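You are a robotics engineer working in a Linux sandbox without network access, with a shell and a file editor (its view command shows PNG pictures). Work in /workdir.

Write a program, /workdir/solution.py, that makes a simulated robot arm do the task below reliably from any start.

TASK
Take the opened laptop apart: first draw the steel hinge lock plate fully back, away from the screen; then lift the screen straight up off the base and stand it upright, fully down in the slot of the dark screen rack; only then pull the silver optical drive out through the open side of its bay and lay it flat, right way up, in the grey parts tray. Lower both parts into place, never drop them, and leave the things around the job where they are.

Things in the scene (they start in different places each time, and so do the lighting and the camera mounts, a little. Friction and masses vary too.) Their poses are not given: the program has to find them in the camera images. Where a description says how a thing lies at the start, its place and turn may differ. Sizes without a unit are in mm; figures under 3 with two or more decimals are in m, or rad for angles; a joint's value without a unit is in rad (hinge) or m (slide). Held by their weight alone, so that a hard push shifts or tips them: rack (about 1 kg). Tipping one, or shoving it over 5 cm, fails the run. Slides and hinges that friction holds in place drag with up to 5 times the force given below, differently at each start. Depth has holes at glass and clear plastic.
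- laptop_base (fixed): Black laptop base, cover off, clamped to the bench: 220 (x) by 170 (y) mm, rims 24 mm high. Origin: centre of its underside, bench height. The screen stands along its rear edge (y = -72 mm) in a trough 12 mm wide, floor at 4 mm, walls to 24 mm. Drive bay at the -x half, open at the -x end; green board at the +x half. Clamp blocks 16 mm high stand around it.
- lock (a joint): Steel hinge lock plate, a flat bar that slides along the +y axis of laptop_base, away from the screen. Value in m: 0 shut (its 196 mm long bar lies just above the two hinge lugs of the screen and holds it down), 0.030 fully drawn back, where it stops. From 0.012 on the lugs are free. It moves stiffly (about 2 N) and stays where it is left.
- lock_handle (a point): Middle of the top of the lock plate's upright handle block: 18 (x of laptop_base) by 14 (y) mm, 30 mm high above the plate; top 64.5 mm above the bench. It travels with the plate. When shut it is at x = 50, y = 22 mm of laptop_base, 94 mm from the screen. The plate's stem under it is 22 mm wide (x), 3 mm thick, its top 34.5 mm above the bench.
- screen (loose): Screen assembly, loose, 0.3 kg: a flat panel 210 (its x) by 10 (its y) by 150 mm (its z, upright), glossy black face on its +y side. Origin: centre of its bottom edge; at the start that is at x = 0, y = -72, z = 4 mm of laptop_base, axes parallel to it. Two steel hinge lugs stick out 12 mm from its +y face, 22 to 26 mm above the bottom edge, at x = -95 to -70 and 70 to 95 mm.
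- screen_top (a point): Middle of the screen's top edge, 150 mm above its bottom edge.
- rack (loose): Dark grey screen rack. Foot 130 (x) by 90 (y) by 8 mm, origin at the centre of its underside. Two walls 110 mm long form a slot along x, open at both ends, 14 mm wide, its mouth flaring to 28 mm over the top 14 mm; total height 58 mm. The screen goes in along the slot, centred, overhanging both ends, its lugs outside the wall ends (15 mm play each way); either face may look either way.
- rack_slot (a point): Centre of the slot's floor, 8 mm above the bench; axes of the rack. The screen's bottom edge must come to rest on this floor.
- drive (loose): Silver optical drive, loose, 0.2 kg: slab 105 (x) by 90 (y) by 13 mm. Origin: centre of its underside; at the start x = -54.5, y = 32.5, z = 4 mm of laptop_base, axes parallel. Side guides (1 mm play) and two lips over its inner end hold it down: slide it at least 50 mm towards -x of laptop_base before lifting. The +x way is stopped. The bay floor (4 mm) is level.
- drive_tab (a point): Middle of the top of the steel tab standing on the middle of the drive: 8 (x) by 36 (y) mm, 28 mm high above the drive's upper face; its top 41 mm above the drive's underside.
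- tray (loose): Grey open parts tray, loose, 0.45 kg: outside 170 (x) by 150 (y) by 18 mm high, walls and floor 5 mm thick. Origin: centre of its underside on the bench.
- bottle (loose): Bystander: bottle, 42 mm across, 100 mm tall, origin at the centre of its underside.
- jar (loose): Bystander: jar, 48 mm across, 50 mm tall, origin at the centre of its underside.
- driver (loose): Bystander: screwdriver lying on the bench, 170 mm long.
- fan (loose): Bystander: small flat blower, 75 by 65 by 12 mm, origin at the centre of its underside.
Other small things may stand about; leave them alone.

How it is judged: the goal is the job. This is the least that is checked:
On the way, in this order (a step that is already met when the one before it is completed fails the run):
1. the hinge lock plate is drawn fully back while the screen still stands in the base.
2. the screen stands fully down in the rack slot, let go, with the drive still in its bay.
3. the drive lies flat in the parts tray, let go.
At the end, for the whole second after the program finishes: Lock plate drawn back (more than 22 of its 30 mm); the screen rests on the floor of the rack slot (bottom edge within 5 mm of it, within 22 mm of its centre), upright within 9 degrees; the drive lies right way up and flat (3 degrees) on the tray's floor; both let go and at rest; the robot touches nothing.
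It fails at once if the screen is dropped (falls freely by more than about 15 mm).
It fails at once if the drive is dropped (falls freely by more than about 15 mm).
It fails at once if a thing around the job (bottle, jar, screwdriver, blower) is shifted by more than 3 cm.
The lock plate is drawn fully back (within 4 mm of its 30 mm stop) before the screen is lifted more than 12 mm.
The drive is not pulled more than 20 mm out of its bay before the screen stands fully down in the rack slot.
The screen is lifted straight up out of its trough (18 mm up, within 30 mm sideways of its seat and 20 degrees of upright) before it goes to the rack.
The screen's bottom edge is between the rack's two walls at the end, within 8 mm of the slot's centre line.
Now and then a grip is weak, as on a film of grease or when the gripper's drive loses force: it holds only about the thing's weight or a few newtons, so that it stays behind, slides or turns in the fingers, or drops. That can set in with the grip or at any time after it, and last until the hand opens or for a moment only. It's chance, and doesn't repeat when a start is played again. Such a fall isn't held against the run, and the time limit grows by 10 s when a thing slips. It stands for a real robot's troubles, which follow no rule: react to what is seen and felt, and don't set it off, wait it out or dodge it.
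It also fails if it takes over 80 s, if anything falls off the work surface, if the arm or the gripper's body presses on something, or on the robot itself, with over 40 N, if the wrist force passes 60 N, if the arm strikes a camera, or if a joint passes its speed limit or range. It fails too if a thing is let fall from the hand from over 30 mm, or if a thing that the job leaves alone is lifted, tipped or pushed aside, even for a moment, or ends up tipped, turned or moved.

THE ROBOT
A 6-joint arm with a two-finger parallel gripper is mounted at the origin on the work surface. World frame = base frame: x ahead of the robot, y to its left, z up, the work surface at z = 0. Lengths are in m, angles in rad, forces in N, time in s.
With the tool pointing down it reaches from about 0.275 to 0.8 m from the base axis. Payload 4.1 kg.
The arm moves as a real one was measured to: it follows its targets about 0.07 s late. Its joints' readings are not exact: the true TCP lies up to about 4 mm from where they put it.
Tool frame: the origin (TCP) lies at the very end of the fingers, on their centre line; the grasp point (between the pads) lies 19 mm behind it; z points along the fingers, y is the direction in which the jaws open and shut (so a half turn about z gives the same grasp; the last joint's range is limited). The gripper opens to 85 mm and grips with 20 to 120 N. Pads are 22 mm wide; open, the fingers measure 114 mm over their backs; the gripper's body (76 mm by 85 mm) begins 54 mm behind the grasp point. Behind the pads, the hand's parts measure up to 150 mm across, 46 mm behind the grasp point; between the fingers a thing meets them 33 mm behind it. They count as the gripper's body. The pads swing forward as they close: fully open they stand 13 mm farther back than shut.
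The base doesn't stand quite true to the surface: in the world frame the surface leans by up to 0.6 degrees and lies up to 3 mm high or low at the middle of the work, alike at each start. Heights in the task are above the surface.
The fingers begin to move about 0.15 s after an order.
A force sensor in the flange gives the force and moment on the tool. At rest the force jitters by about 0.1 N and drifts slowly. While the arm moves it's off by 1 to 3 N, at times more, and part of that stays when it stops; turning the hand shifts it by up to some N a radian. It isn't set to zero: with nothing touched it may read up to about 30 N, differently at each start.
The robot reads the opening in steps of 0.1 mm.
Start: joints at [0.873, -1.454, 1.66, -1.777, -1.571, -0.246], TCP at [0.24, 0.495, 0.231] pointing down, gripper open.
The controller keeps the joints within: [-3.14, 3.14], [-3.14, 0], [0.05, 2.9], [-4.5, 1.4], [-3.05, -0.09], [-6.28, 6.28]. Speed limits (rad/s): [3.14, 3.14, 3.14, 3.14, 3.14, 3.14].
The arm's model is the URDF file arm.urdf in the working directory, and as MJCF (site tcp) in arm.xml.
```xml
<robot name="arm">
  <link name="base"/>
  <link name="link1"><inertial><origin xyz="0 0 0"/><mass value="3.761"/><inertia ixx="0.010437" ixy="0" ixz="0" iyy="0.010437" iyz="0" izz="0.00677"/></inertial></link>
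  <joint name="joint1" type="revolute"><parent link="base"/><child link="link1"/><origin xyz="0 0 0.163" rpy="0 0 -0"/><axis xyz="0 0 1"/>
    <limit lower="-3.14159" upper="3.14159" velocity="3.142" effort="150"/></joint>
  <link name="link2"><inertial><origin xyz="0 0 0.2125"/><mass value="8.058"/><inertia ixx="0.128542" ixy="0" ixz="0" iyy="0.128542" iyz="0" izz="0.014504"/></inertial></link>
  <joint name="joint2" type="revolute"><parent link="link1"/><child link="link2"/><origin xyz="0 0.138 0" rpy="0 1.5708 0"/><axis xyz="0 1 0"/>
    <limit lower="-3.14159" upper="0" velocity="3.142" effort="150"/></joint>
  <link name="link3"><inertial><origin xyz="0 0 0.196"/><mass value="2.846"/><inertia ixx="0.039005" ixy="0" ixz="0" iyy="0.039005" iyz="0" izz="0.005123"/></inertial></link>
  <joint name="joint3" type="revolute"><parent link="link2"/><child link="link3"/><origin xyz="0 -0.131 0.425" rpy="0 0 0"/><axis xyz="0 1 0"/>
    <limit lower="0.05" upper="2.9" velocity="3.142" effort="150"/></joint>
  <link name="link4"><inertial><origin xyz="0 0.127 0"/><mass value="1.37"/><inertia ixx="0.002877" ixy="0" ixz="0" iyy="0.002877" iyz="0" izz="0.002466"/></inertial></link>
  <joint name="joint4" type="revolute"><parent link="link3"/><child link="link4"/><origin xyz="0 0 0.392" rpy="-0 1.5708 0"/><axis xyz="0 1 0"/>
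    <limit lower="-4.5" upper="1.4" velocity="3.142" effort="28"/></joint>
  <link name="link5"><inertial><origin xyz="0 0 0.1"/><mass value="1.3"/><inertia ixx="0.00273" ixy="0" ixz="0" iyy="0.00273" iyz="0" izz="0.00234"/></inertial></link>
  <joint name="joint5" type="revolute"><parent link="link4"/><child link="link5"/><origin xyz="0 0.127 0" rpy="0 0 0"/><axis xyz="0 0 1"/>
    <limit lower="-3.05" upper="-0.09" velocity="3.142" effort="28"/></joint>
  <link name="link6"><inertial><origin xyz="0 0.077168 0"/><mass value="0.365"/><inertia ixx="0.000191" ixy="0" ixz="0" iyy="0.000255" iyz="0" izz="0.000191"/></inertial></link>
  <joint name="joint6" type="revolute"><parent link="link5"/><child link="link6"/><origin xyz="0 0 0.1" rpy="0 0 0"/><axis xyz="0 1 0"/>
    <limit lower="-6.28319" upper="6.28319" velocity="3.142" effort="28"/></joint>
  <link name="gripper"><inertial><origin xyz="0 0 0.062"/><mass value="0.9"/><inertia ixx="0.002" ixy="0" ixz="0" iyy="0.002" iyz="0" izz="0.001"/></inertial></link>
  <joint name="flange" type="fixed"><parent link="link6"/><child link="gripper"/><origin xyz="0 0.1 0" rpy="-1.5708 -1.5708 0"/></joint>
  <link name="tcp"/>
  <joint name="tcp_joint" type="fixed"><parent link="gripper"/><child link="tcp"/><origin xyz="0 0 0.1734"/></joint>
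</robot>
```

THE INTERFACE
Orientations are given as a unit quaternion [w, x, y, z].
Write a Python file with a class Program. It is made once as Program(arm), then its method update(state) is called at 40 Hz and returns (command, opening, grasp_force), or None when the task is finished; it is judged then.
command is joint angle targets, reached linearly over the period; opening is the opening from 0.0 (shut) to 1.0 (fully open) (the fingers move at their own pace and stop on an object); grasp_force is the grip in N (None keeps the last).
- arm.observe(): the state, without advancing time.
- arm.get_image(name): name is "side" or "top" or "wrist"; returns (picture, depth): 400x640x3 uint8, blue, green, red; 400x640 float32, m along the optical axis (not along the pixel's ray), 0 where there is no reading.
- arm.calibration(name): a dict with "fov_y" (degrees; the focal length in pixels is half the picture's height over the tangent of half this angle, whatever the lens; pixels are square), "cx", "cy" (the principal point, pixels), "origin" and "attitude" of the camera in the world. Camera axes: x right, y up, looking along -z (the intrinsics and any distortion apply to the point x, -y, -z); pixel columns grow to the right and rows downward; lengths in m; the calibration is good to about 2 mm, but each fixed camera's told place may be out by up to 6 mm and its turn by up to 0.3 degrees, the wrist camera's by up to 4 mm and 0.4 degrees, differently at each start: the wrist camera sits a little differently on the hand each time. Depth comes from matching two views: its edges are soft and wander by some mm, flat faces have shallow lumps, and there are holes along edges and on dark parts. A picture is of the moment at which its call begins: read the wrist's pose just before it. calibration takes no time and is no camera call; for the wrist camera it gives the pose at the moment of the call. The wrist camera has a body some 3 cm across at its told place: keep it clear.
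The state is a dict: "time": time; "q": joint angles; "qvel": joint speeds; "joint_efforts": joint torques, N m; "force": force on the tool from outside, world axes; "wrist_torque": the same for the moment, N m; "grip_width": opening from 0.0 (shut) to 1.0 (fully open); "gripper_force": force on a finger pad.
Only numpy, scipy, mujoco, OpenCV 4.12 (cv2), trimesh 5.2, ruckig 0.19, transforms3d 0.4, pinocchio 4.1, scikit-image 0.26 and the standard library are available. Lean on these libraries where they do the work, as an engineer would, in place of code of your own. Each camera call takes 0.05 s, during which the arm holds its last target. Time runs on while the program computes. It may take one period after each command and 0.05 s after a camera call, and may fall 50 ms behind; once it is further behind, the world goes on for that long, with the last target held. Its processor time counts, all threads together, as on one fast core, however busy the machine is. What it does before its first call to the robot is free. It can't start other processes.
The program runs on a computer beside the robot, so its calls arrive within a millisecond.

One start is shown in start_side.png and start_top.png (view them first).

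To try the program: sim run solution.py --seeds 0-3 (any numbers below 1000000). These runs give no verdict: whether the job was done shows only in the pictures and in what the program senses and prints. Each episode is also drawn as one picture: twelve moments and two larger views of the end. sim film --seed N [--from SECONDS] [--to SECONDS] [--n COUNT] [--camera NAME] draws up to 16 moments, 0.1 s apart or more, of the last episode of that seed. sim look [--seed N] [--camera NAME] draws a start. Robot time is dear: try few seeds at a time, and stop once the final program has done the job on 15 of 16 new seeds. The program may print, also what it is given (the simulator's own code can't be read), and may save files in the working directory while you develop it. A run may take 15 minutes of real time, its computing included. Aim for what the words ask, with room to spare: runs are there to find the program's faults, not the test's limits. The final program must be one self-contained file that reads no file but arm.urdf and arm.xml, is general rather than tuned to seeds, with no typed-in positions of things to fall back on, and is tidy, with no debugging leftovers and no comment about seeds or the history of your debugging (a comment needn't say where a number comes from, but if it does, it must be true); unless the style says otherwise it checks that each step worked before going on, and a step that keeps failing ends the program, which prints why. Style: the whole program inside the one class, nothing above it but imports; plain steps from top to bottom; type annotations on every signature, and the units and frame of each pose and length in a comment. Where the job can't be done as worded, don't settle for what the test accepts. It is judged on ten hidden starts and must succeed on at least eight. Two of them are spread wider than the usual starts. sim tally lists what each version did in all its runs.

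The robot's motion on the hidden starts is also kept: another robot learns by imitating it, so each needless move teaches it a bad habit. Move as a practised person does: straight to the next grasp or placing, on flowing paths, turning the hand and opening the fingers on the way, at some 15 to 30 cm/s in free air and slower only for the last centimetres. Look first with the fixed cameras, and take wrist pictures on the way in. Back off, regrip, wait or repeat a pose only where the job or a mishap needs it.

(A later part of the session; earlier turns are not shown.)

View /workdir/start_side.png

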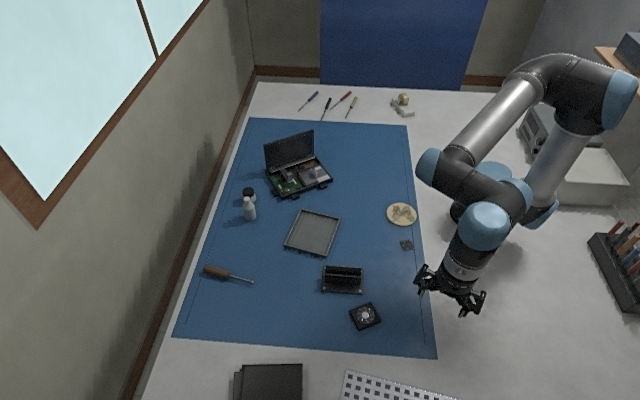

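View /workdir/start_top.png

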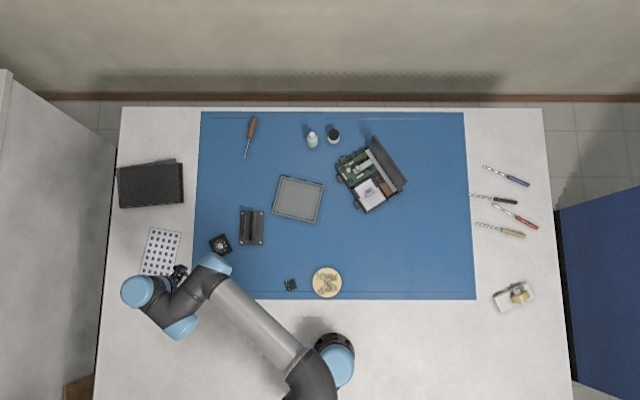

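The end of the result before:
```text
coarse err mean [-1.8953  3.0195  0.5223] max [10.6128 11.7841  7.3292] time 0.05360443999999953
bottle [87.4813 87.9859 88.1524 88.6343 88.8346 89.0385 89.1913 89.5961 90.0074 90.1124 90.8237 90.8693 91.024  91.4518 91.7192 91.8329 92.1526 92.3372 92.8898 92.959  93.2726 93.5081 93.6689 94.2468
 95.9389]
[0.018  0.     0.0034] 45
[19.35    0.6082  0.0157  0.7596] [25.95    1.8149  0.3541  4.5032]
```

```bash
cd /workdir; md5sum solution.py; sim run solution.py --seeds 100-107 | grep -v printed
```

```text
878d6b4cbb77cdeeb14412aec550e602  solution.py
seed 100: ran (23.1 s)
  peaks (forces smoothed over 0.04 s; joint_speed as a share of its limit): {'wrist_N': 16.22, 'joint_speed': 0.5}
    Done: lock drawn, screen in the rack, drive in the tray.
seed 101: ran (21.6 s)
  peaks (forces smoothed over 0.04 s; joint_speed as a share of its limit): {'wrist_N': 16.51, 'joint_speed': 0.33}
    Done: lock drawn, screen in the rack, drive in the tray.
seed 102: ran (23.07 s)
  peaks (forces smoothed over 0.04 s; joint_speed as a share of its limit): {'wrist_N': 17.25, 'joint_speed': 0.4}
    Done: lock drawn, screen in the rack, drive in the tray.
seed 103: ran (24.9 s)
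  peaks (forces smoothed over 0.04 s; joint_speed as a share of its limit): {'wrist_N': 19.09, 'joint_speed': 0.28}
    Done: lock drawn, screen in the rack, drive in the tray.
seed 104: ran (22.57 s)
  peaks (forces smoothed over 0.04 s; joint_speed as a share of its limit): {'wrist_N': 15.93, 'joint_speed': 0.42}
    Done: lock drawn, screen in the rack, drive in the tray.
seed 105: ran (24.27 s)
  peaks (forces smoothed over 0.04 s; joint_speed as a share of its limit): {'wrist_N': 18.39, 'joint_speed': 0.2}
    Done: lock drawn, screen in the rack, drive in the tray.
seed 106: ran (22.85 s)
  peaks (forces smoothed over 0.04 s; joint_speed as a share of its limit): {'wrist_N': 17.53, 'joint_speed': 0.27}
    Done: lock drawn, screen in the rack, drive in the tray.
seed 107: ran (22.72 s)
  peaks (forces smoothed over 0.04 s; joint_speed as a share of its limit): {'wrist_N': 16.62, 'joint_speed': 0.56}
    Done: lock drawn, screen in the rack, drive in the tray.
seed 100 drawn, picture: /workdir/pics/film_41_100.png
seed 101 drawn, picture: /workdir/pics/film_41_101.png
seed 102 drawn, picture: /workdir/pics/film_41_102.png
seed 103 drawn, picture: /workdir/pics/film_41_103.png
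seed 104 drawn, picture: /workdir/pics/film_41_104.png
seed 105 drawn, picture: /workdir/pics/film_41_105.png
seed 106 drawn, picture: /workdir/pics/film_41_106.png
seed 107 drawn, picture: /workdir/pics/film_41_107.png
8 run
```

```bash
cd /workdir; sim run solution.py --seeds 108-115 | grep -v -E "printed|picture"
cat > dev/sheet.py <<'E'
import cv2,glob,numpy as np
for name,seeds in(('m',range(100,108)),('m2',range(108,116))):
    T=[]
    for s in seeds:
        im=cv2.imread(sorted(glob.glob(f'/workdir/pics/film_*_{s}.png'))[-1])
        a=cv2.resize(im[30:225,60:230],None,fx=1.3,fy=1.3); b=cv2.resize(im[480:675,960:1130],None,fx=1.3,fy=1.3)
        w=cv2.resize(im[740:1060,110:450],(442,300)); t=cv2.resize(im[770:1040,740:1110],(442,320))
        T.append(np.vstack([np.hstack([a,b]),w,t]))
    cv2.imwrite(f'/workdir/{name}.png',np.vstack([np.hstack(T[:4]),np.hstack(T[4:])]))
E
python dev/sheet.py
```

View /workdir/m.png

View /workdir/m2.png

```text
seed 108: ran (23.65 s)
  peaks (forces smoothed over 0.04 s; joint_speed as a share of its limit): {'wrist_N': 16.71, 'joint_speed': 0.27}
    Done: lock drawn, screen in the rack, drive in the tray.
seed 109: ran (23.45 s)
  peaks (forces smoothed over 0.04 s; joint_speed as a share of its limit): {'wrist_N': 17.21, 'joint_speed': 0.4}
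    Done: lock drawn, screen in the rack, drive in the tray.
seed 110: ran (22.07 s)
  peaks (forces smoothed over 0.04 s; joint_speed as a share of its limit): {'wrist_N': 16.14, 'joint_speed': 0.47}
    Done: lock drawn, screen in the rack, drive in the tray.
seed 111: ran (24.6 s)
  peaks (forces smoothed over 0.04 s; joint_speed as a share of its limit): {'wrist_N': 15.01, 'joint_speed': 0.29}
    Done: lock drawn, screen in the rack, drive in the tray.
seed 112: ran (28.67 s)
  peaks (forces smoothed over 0.04 s; joint_speed as a share of its limit): {'wrist_N': 16.98, 'joint_speed': 0.35}
    Mishap in taking out the drive: the part slipped as it was lifted.
    Done: lock drawn, screen in the rack, drive in the tray.
seed 113: ran (24.45 s)
  peaks (forces smoothed over 0.04 s; joint_speed as a share of its limit): {'wrist_N': 17.91, 'joint_speed': 0.18}
    Done: lock drawn, screen in the rack, drive in the tray.
seed 114: ran (23.47 s)
  peaks (forces smoothed over 0.04 s; joint_speed as a share of its limit): {'wrist_N': 17.51, 'joint_speed': 0.35}
    Done: lock drawn, screen in the rack, drive in the tray.
seed 115: ran (21.92 s)
  peaks (forces smoothed over 0.04 s; joint_speed as a share of its limit): {'wrist_N': 18.63, 'joint_speed': 0.36}
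    Done: lock drawn, screen in the rack, drive in the tray.
8 run
```

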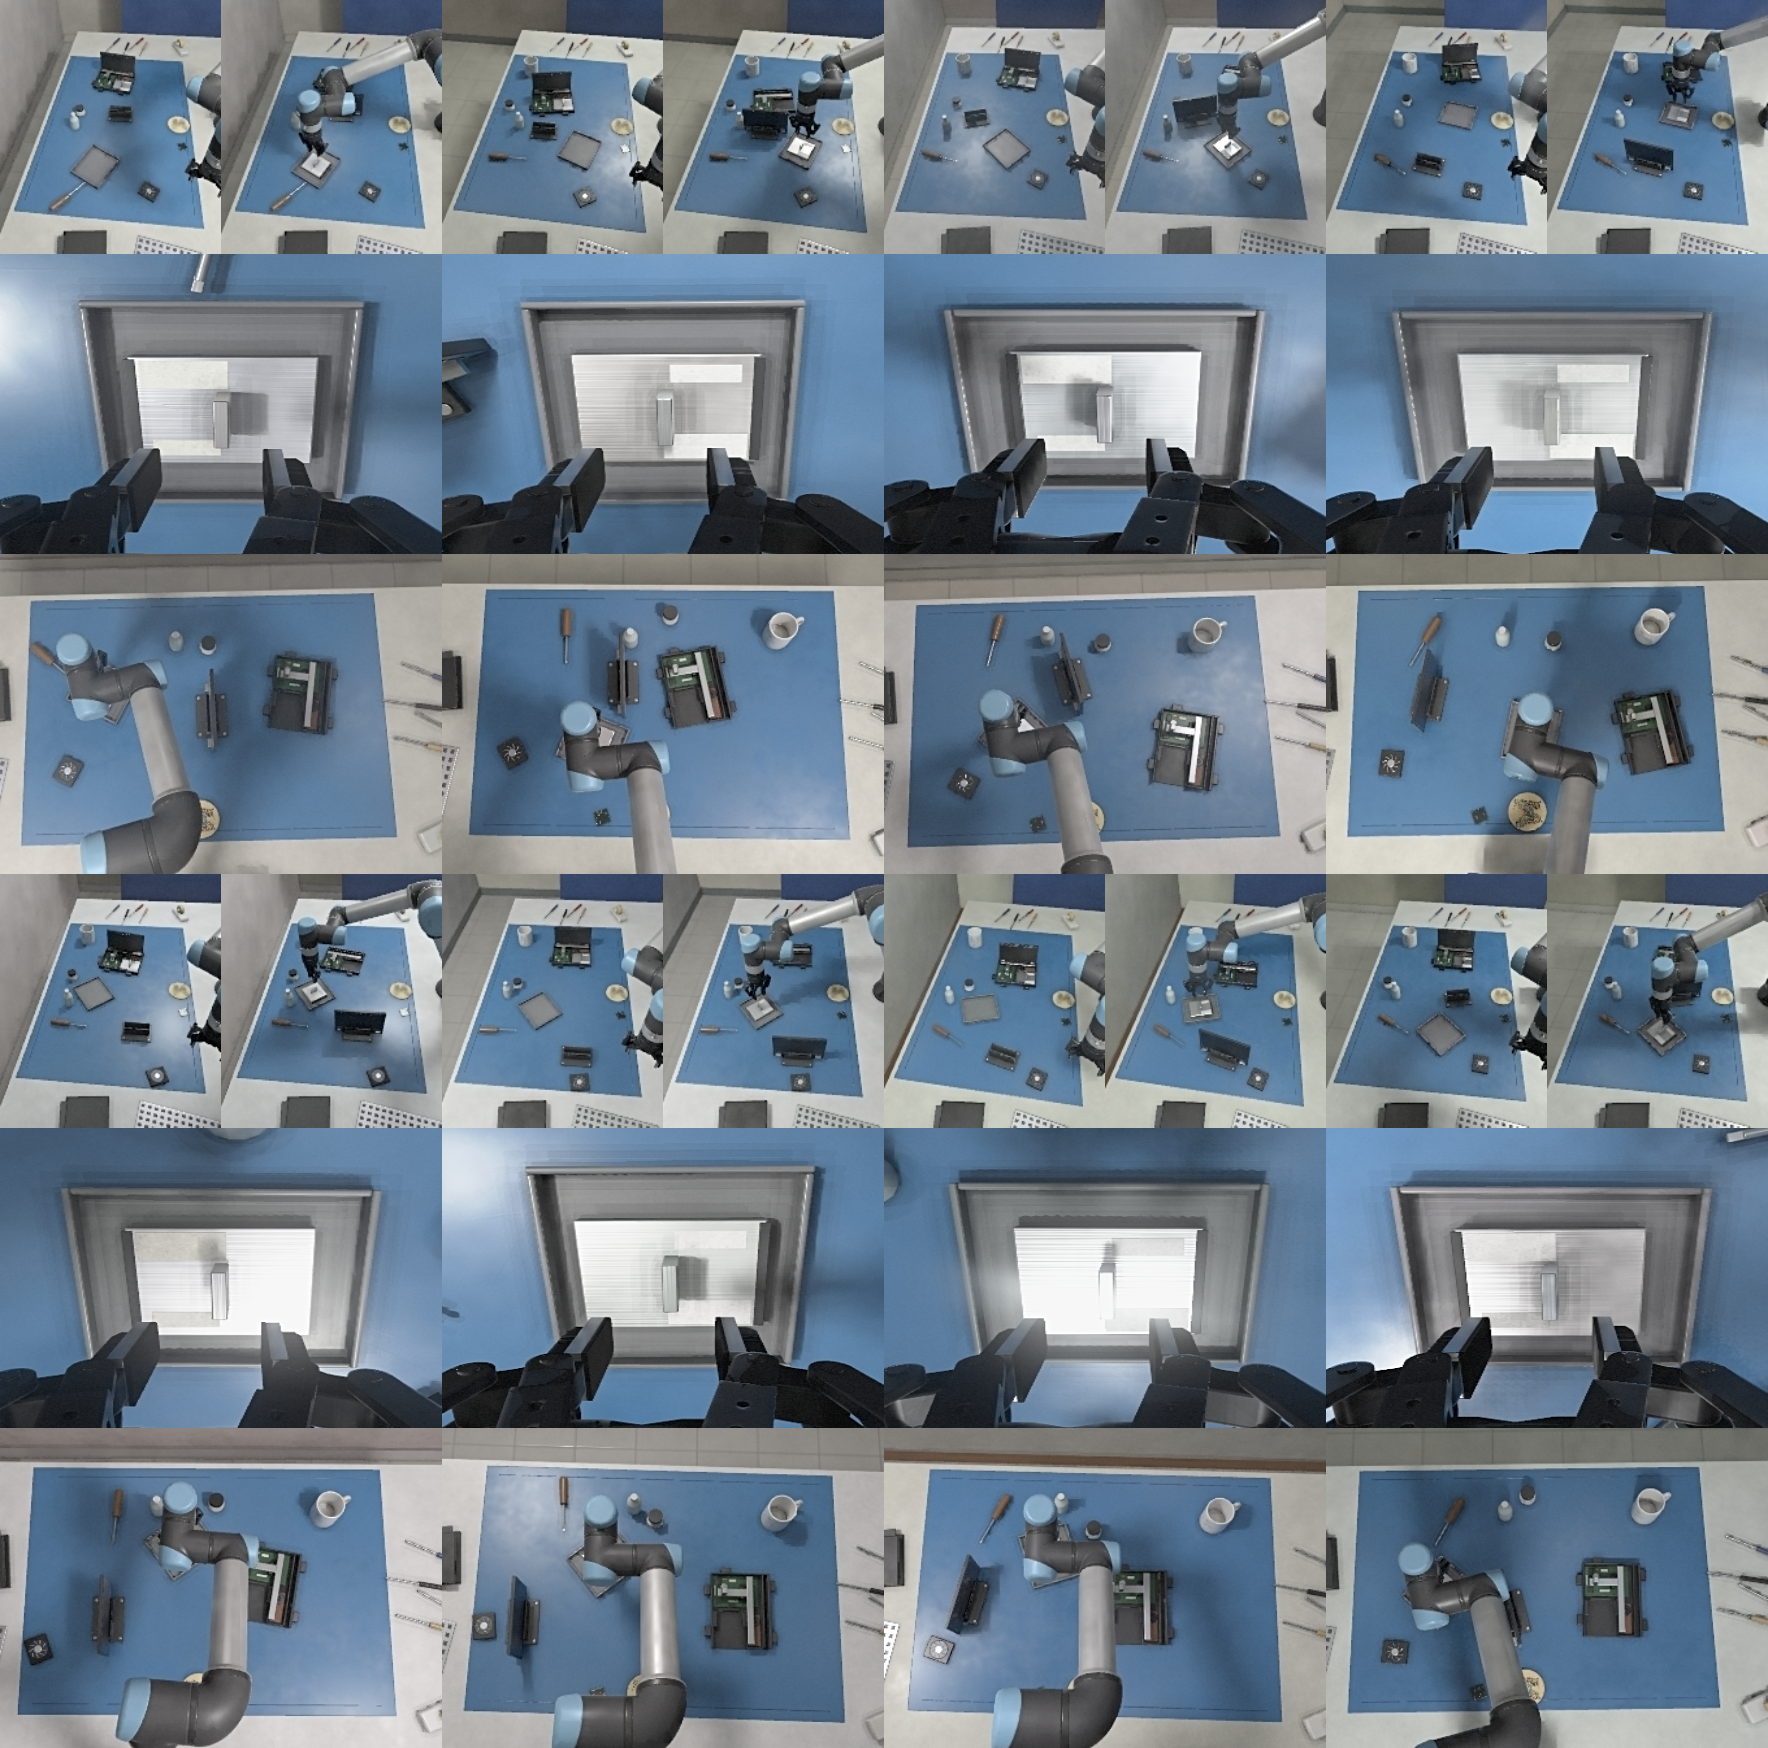

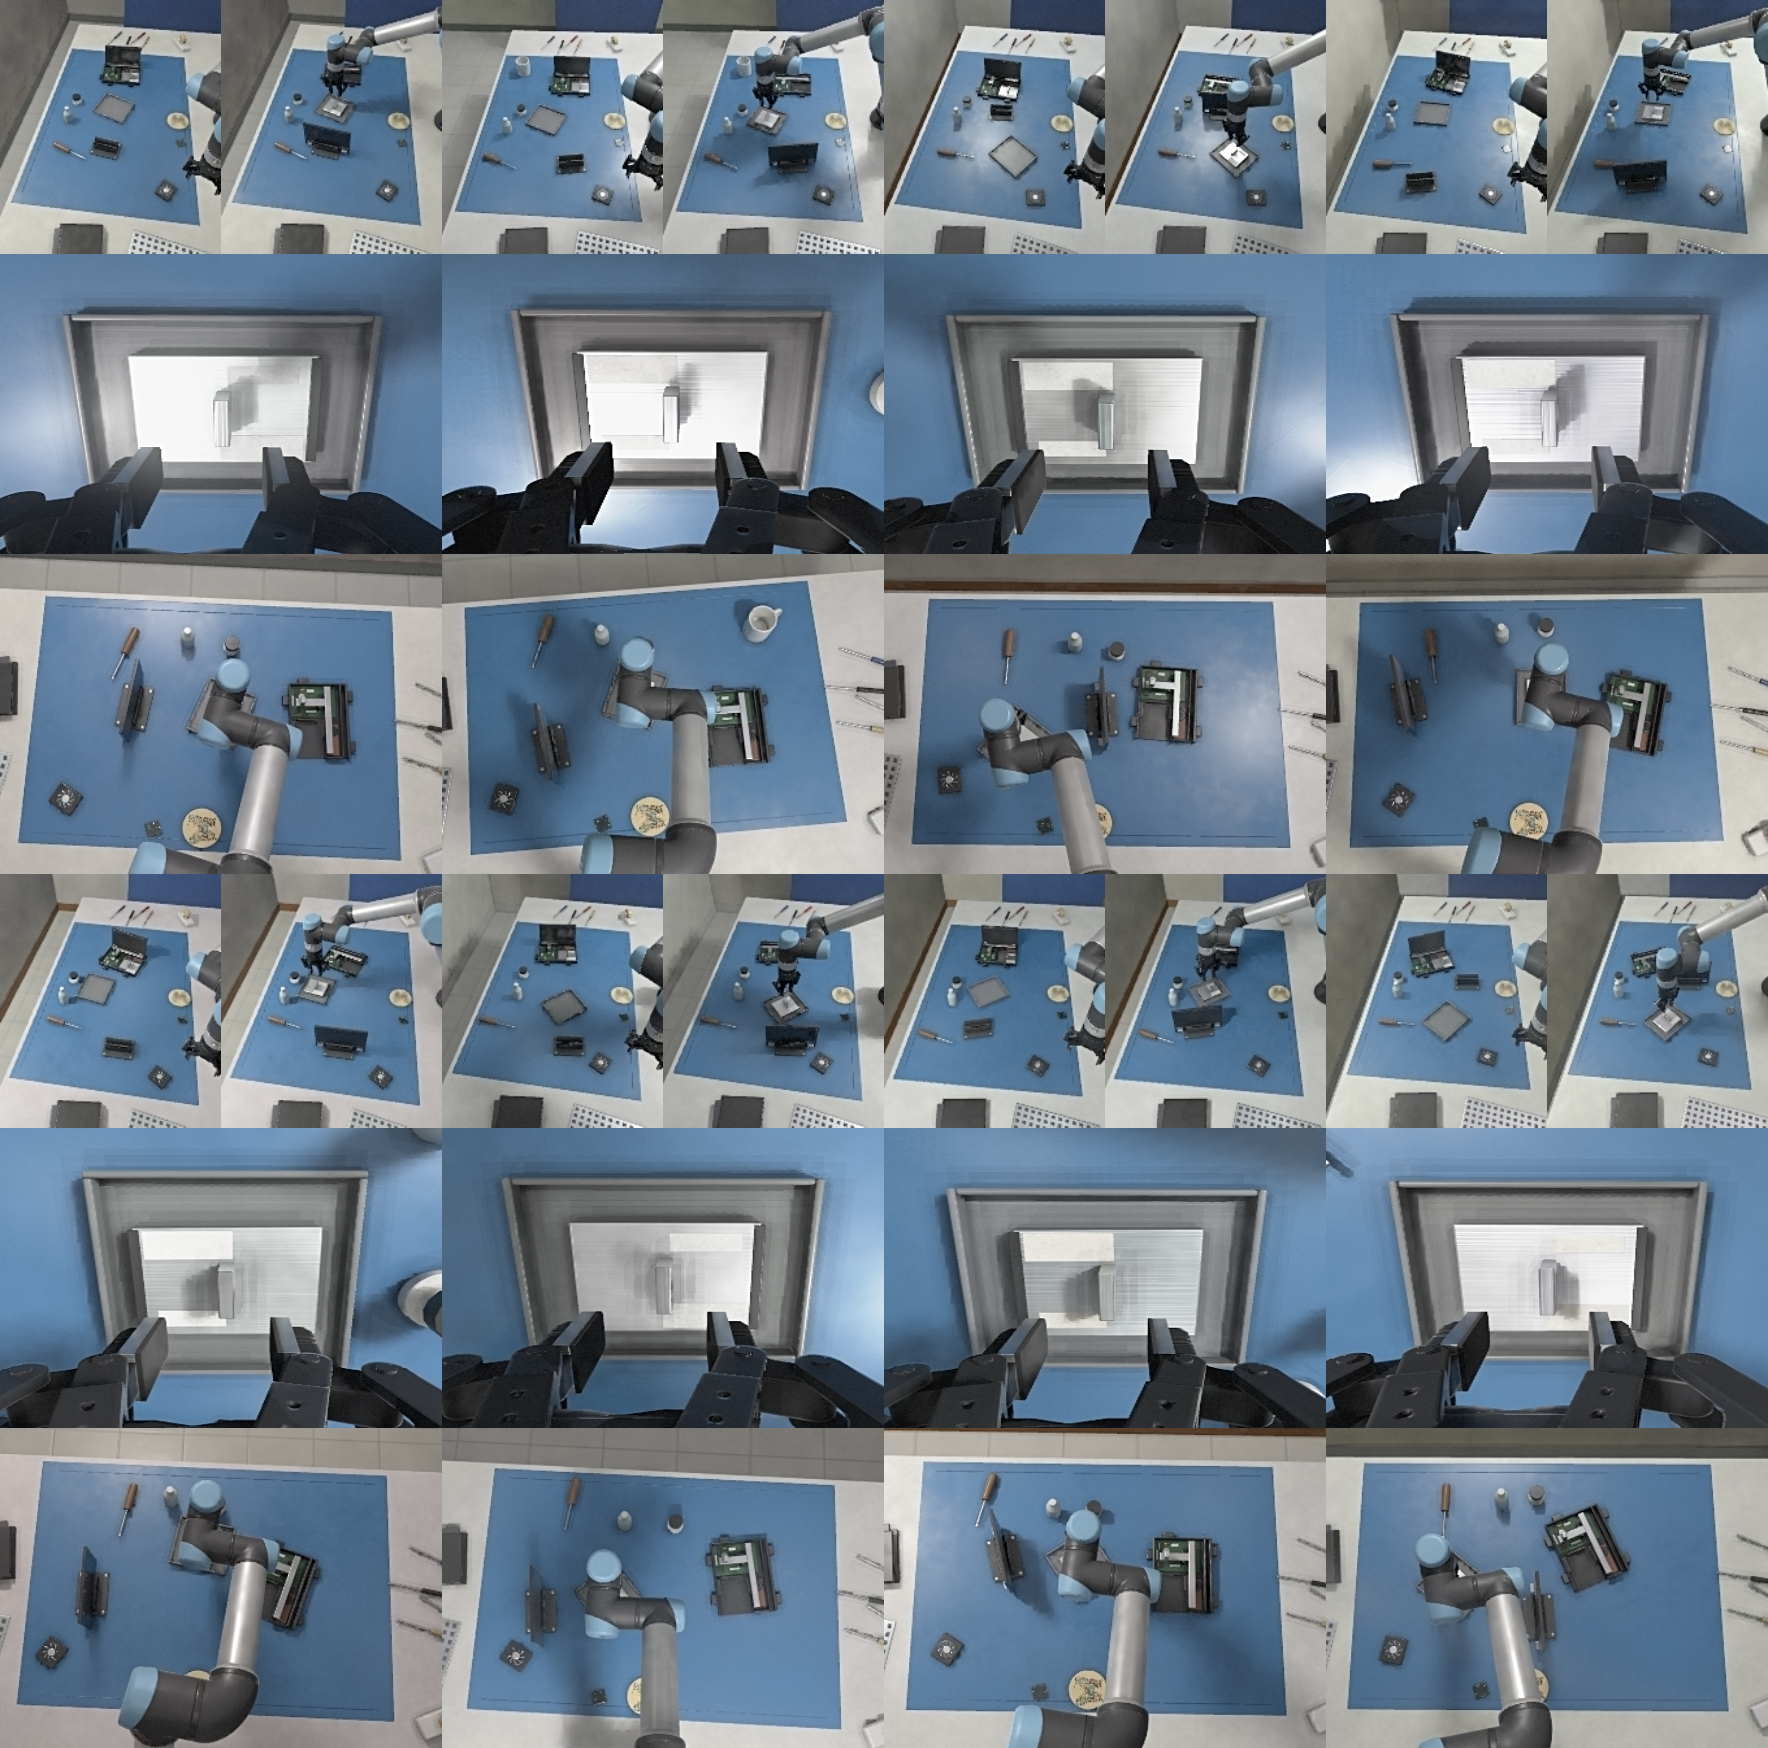

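```bash
cd /workdir; sim film --seed 112 --from 17.4 --to 20.4 --n 16 --camera wrist; cp pics/$(ls -t pics | head -1) m.png; sim tally; md5sum solution.py; wc -l solution.py; awk 'length>120' solution.py; grep -n -i -E "seed|debug|note\(|pickle" solution.py
python - <<'E'
import ast
t=ast.parse(open('solution.py').read()); print([type(n).__name__ for n in t.body])
print('unannotated',[f.name for f in ast.walk(t) if isinstance(f,ast.FunctionDef) and (f.returns is None or any(a.annotation is None and a.arg!='self' for a in f.args.args))])
E
```

View /workdir/m.png

```text
picture: /workdir/pics/part_0_112.png
version 1, dev/grab.py: 4 runs, on seeds 0-3; peak wrist force 0 N, highest fall 0 mm, largest shift of a thing to be left alone 0 mm
version 2, dev/probe.py: 2 runs, on seeds 4-5; peak wrist force 11 N, highest fall 0 mm, largest shift of a thing to be left alone 0 mm
version 3, dev/probe.py: 2 runs, on seeds 6-7; peak wrist force 11 N, highest fall 0 mm, largest shift of a thing to be left alone 0 mm
version 4, dev/dbg.py: 2 runs, on seeds 0-1; peak wrist force 15 N, highest fall 0 mm, largest shift of a thing to be left alone 0 mm
version 5, dev/dbg.py: 8 runs, on seeds 2-9; peak wrist force 18 N, highest fall 0 mm, largest shift of a thing to be left alone 0 mm
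version 6, dev/dbg.py: 4 runs, on seeds 10-13; peak wrist force 17 N, highest fall 0 mm, largest shift of a thing to be left alone 0 mm
version 7, dev/dbg.py: 1 runs, on seeds 14; peak wrist force 18 N, highest fall 0 mm, largest shift of a thing to be left alone 0 mm
version 8, dev/dbg.py: 1 runs, on seeds 15; peak wrist force 55 N, highest fall 0 mm, largest shift of a thing to be left alone 0 mm
version 9, dev/dbg.py: 1 runs, on seeds 16; peak wrist force 17 N, highest fall 45 mm, largest shift of a thing to be left alone 0 mm
version 10, dev/dbg.py: 8 runs, on seeds 20-27; peak wrist force 19 N, highest fall 0 mm, largest shift of a thing to be left alone 0 mm
version 11, solution.py as it stands: 16 runs, on seeds 100-115; peak wrist force 19 N, highest fall 0 mm, largest shift of a thing to be left alone 0 mm
878d6b4cbb77cdeeb14412aec550e602  solution.py
829 solution.py
['ImportFrom', 'ImportFrom', 'Import', 'Import', 'Import', 'Import', 'ImportFrom', 'ImportFrom', 'ClassDef']
unannotated []
```

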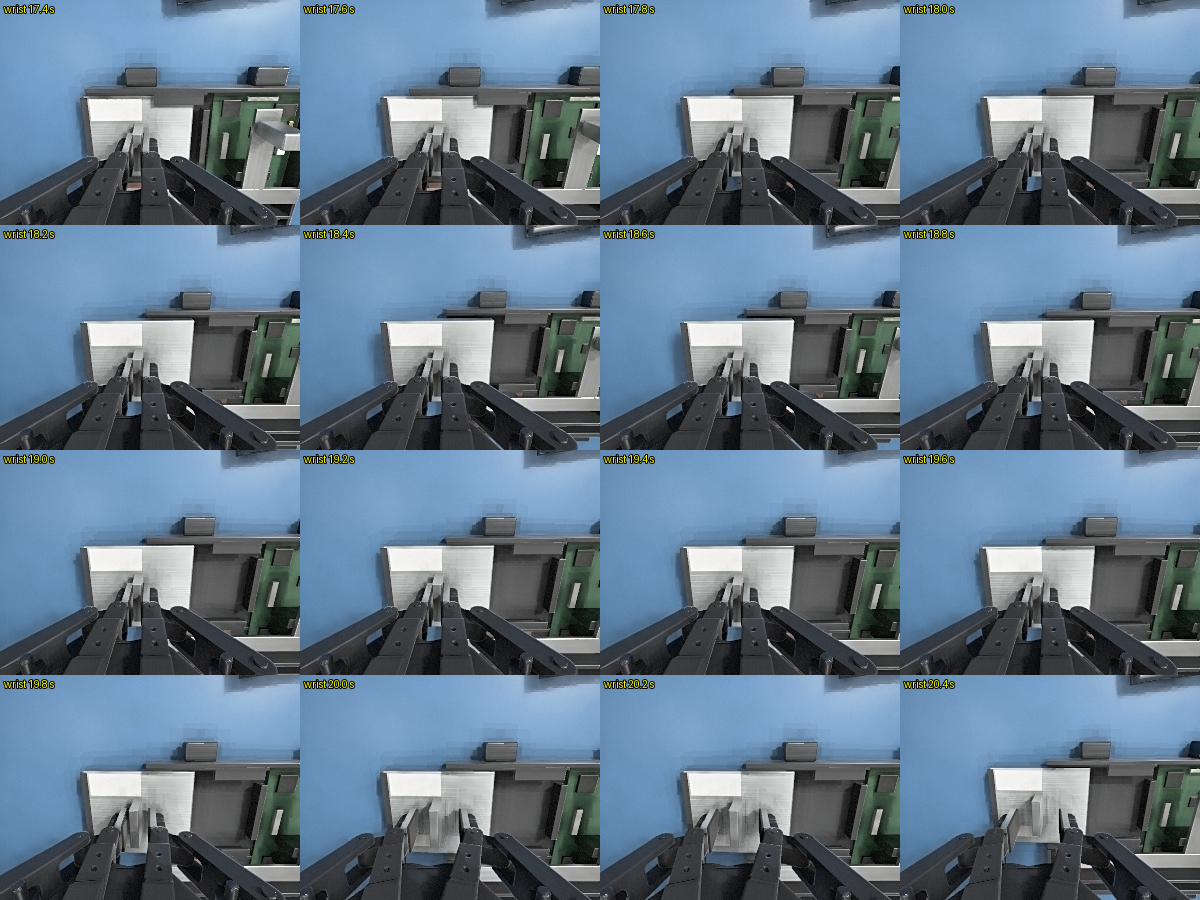

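```bash
cd /workdir; rm -rf data dev m.png m2.png __pycache__; ls; md5sum solution.py
```

```text
arm.urdf
arm.xml
pics
solution.py
start_side.png
start_top.png
878d6b4cbb77cdeeb14412aec550e602  solution.py
```

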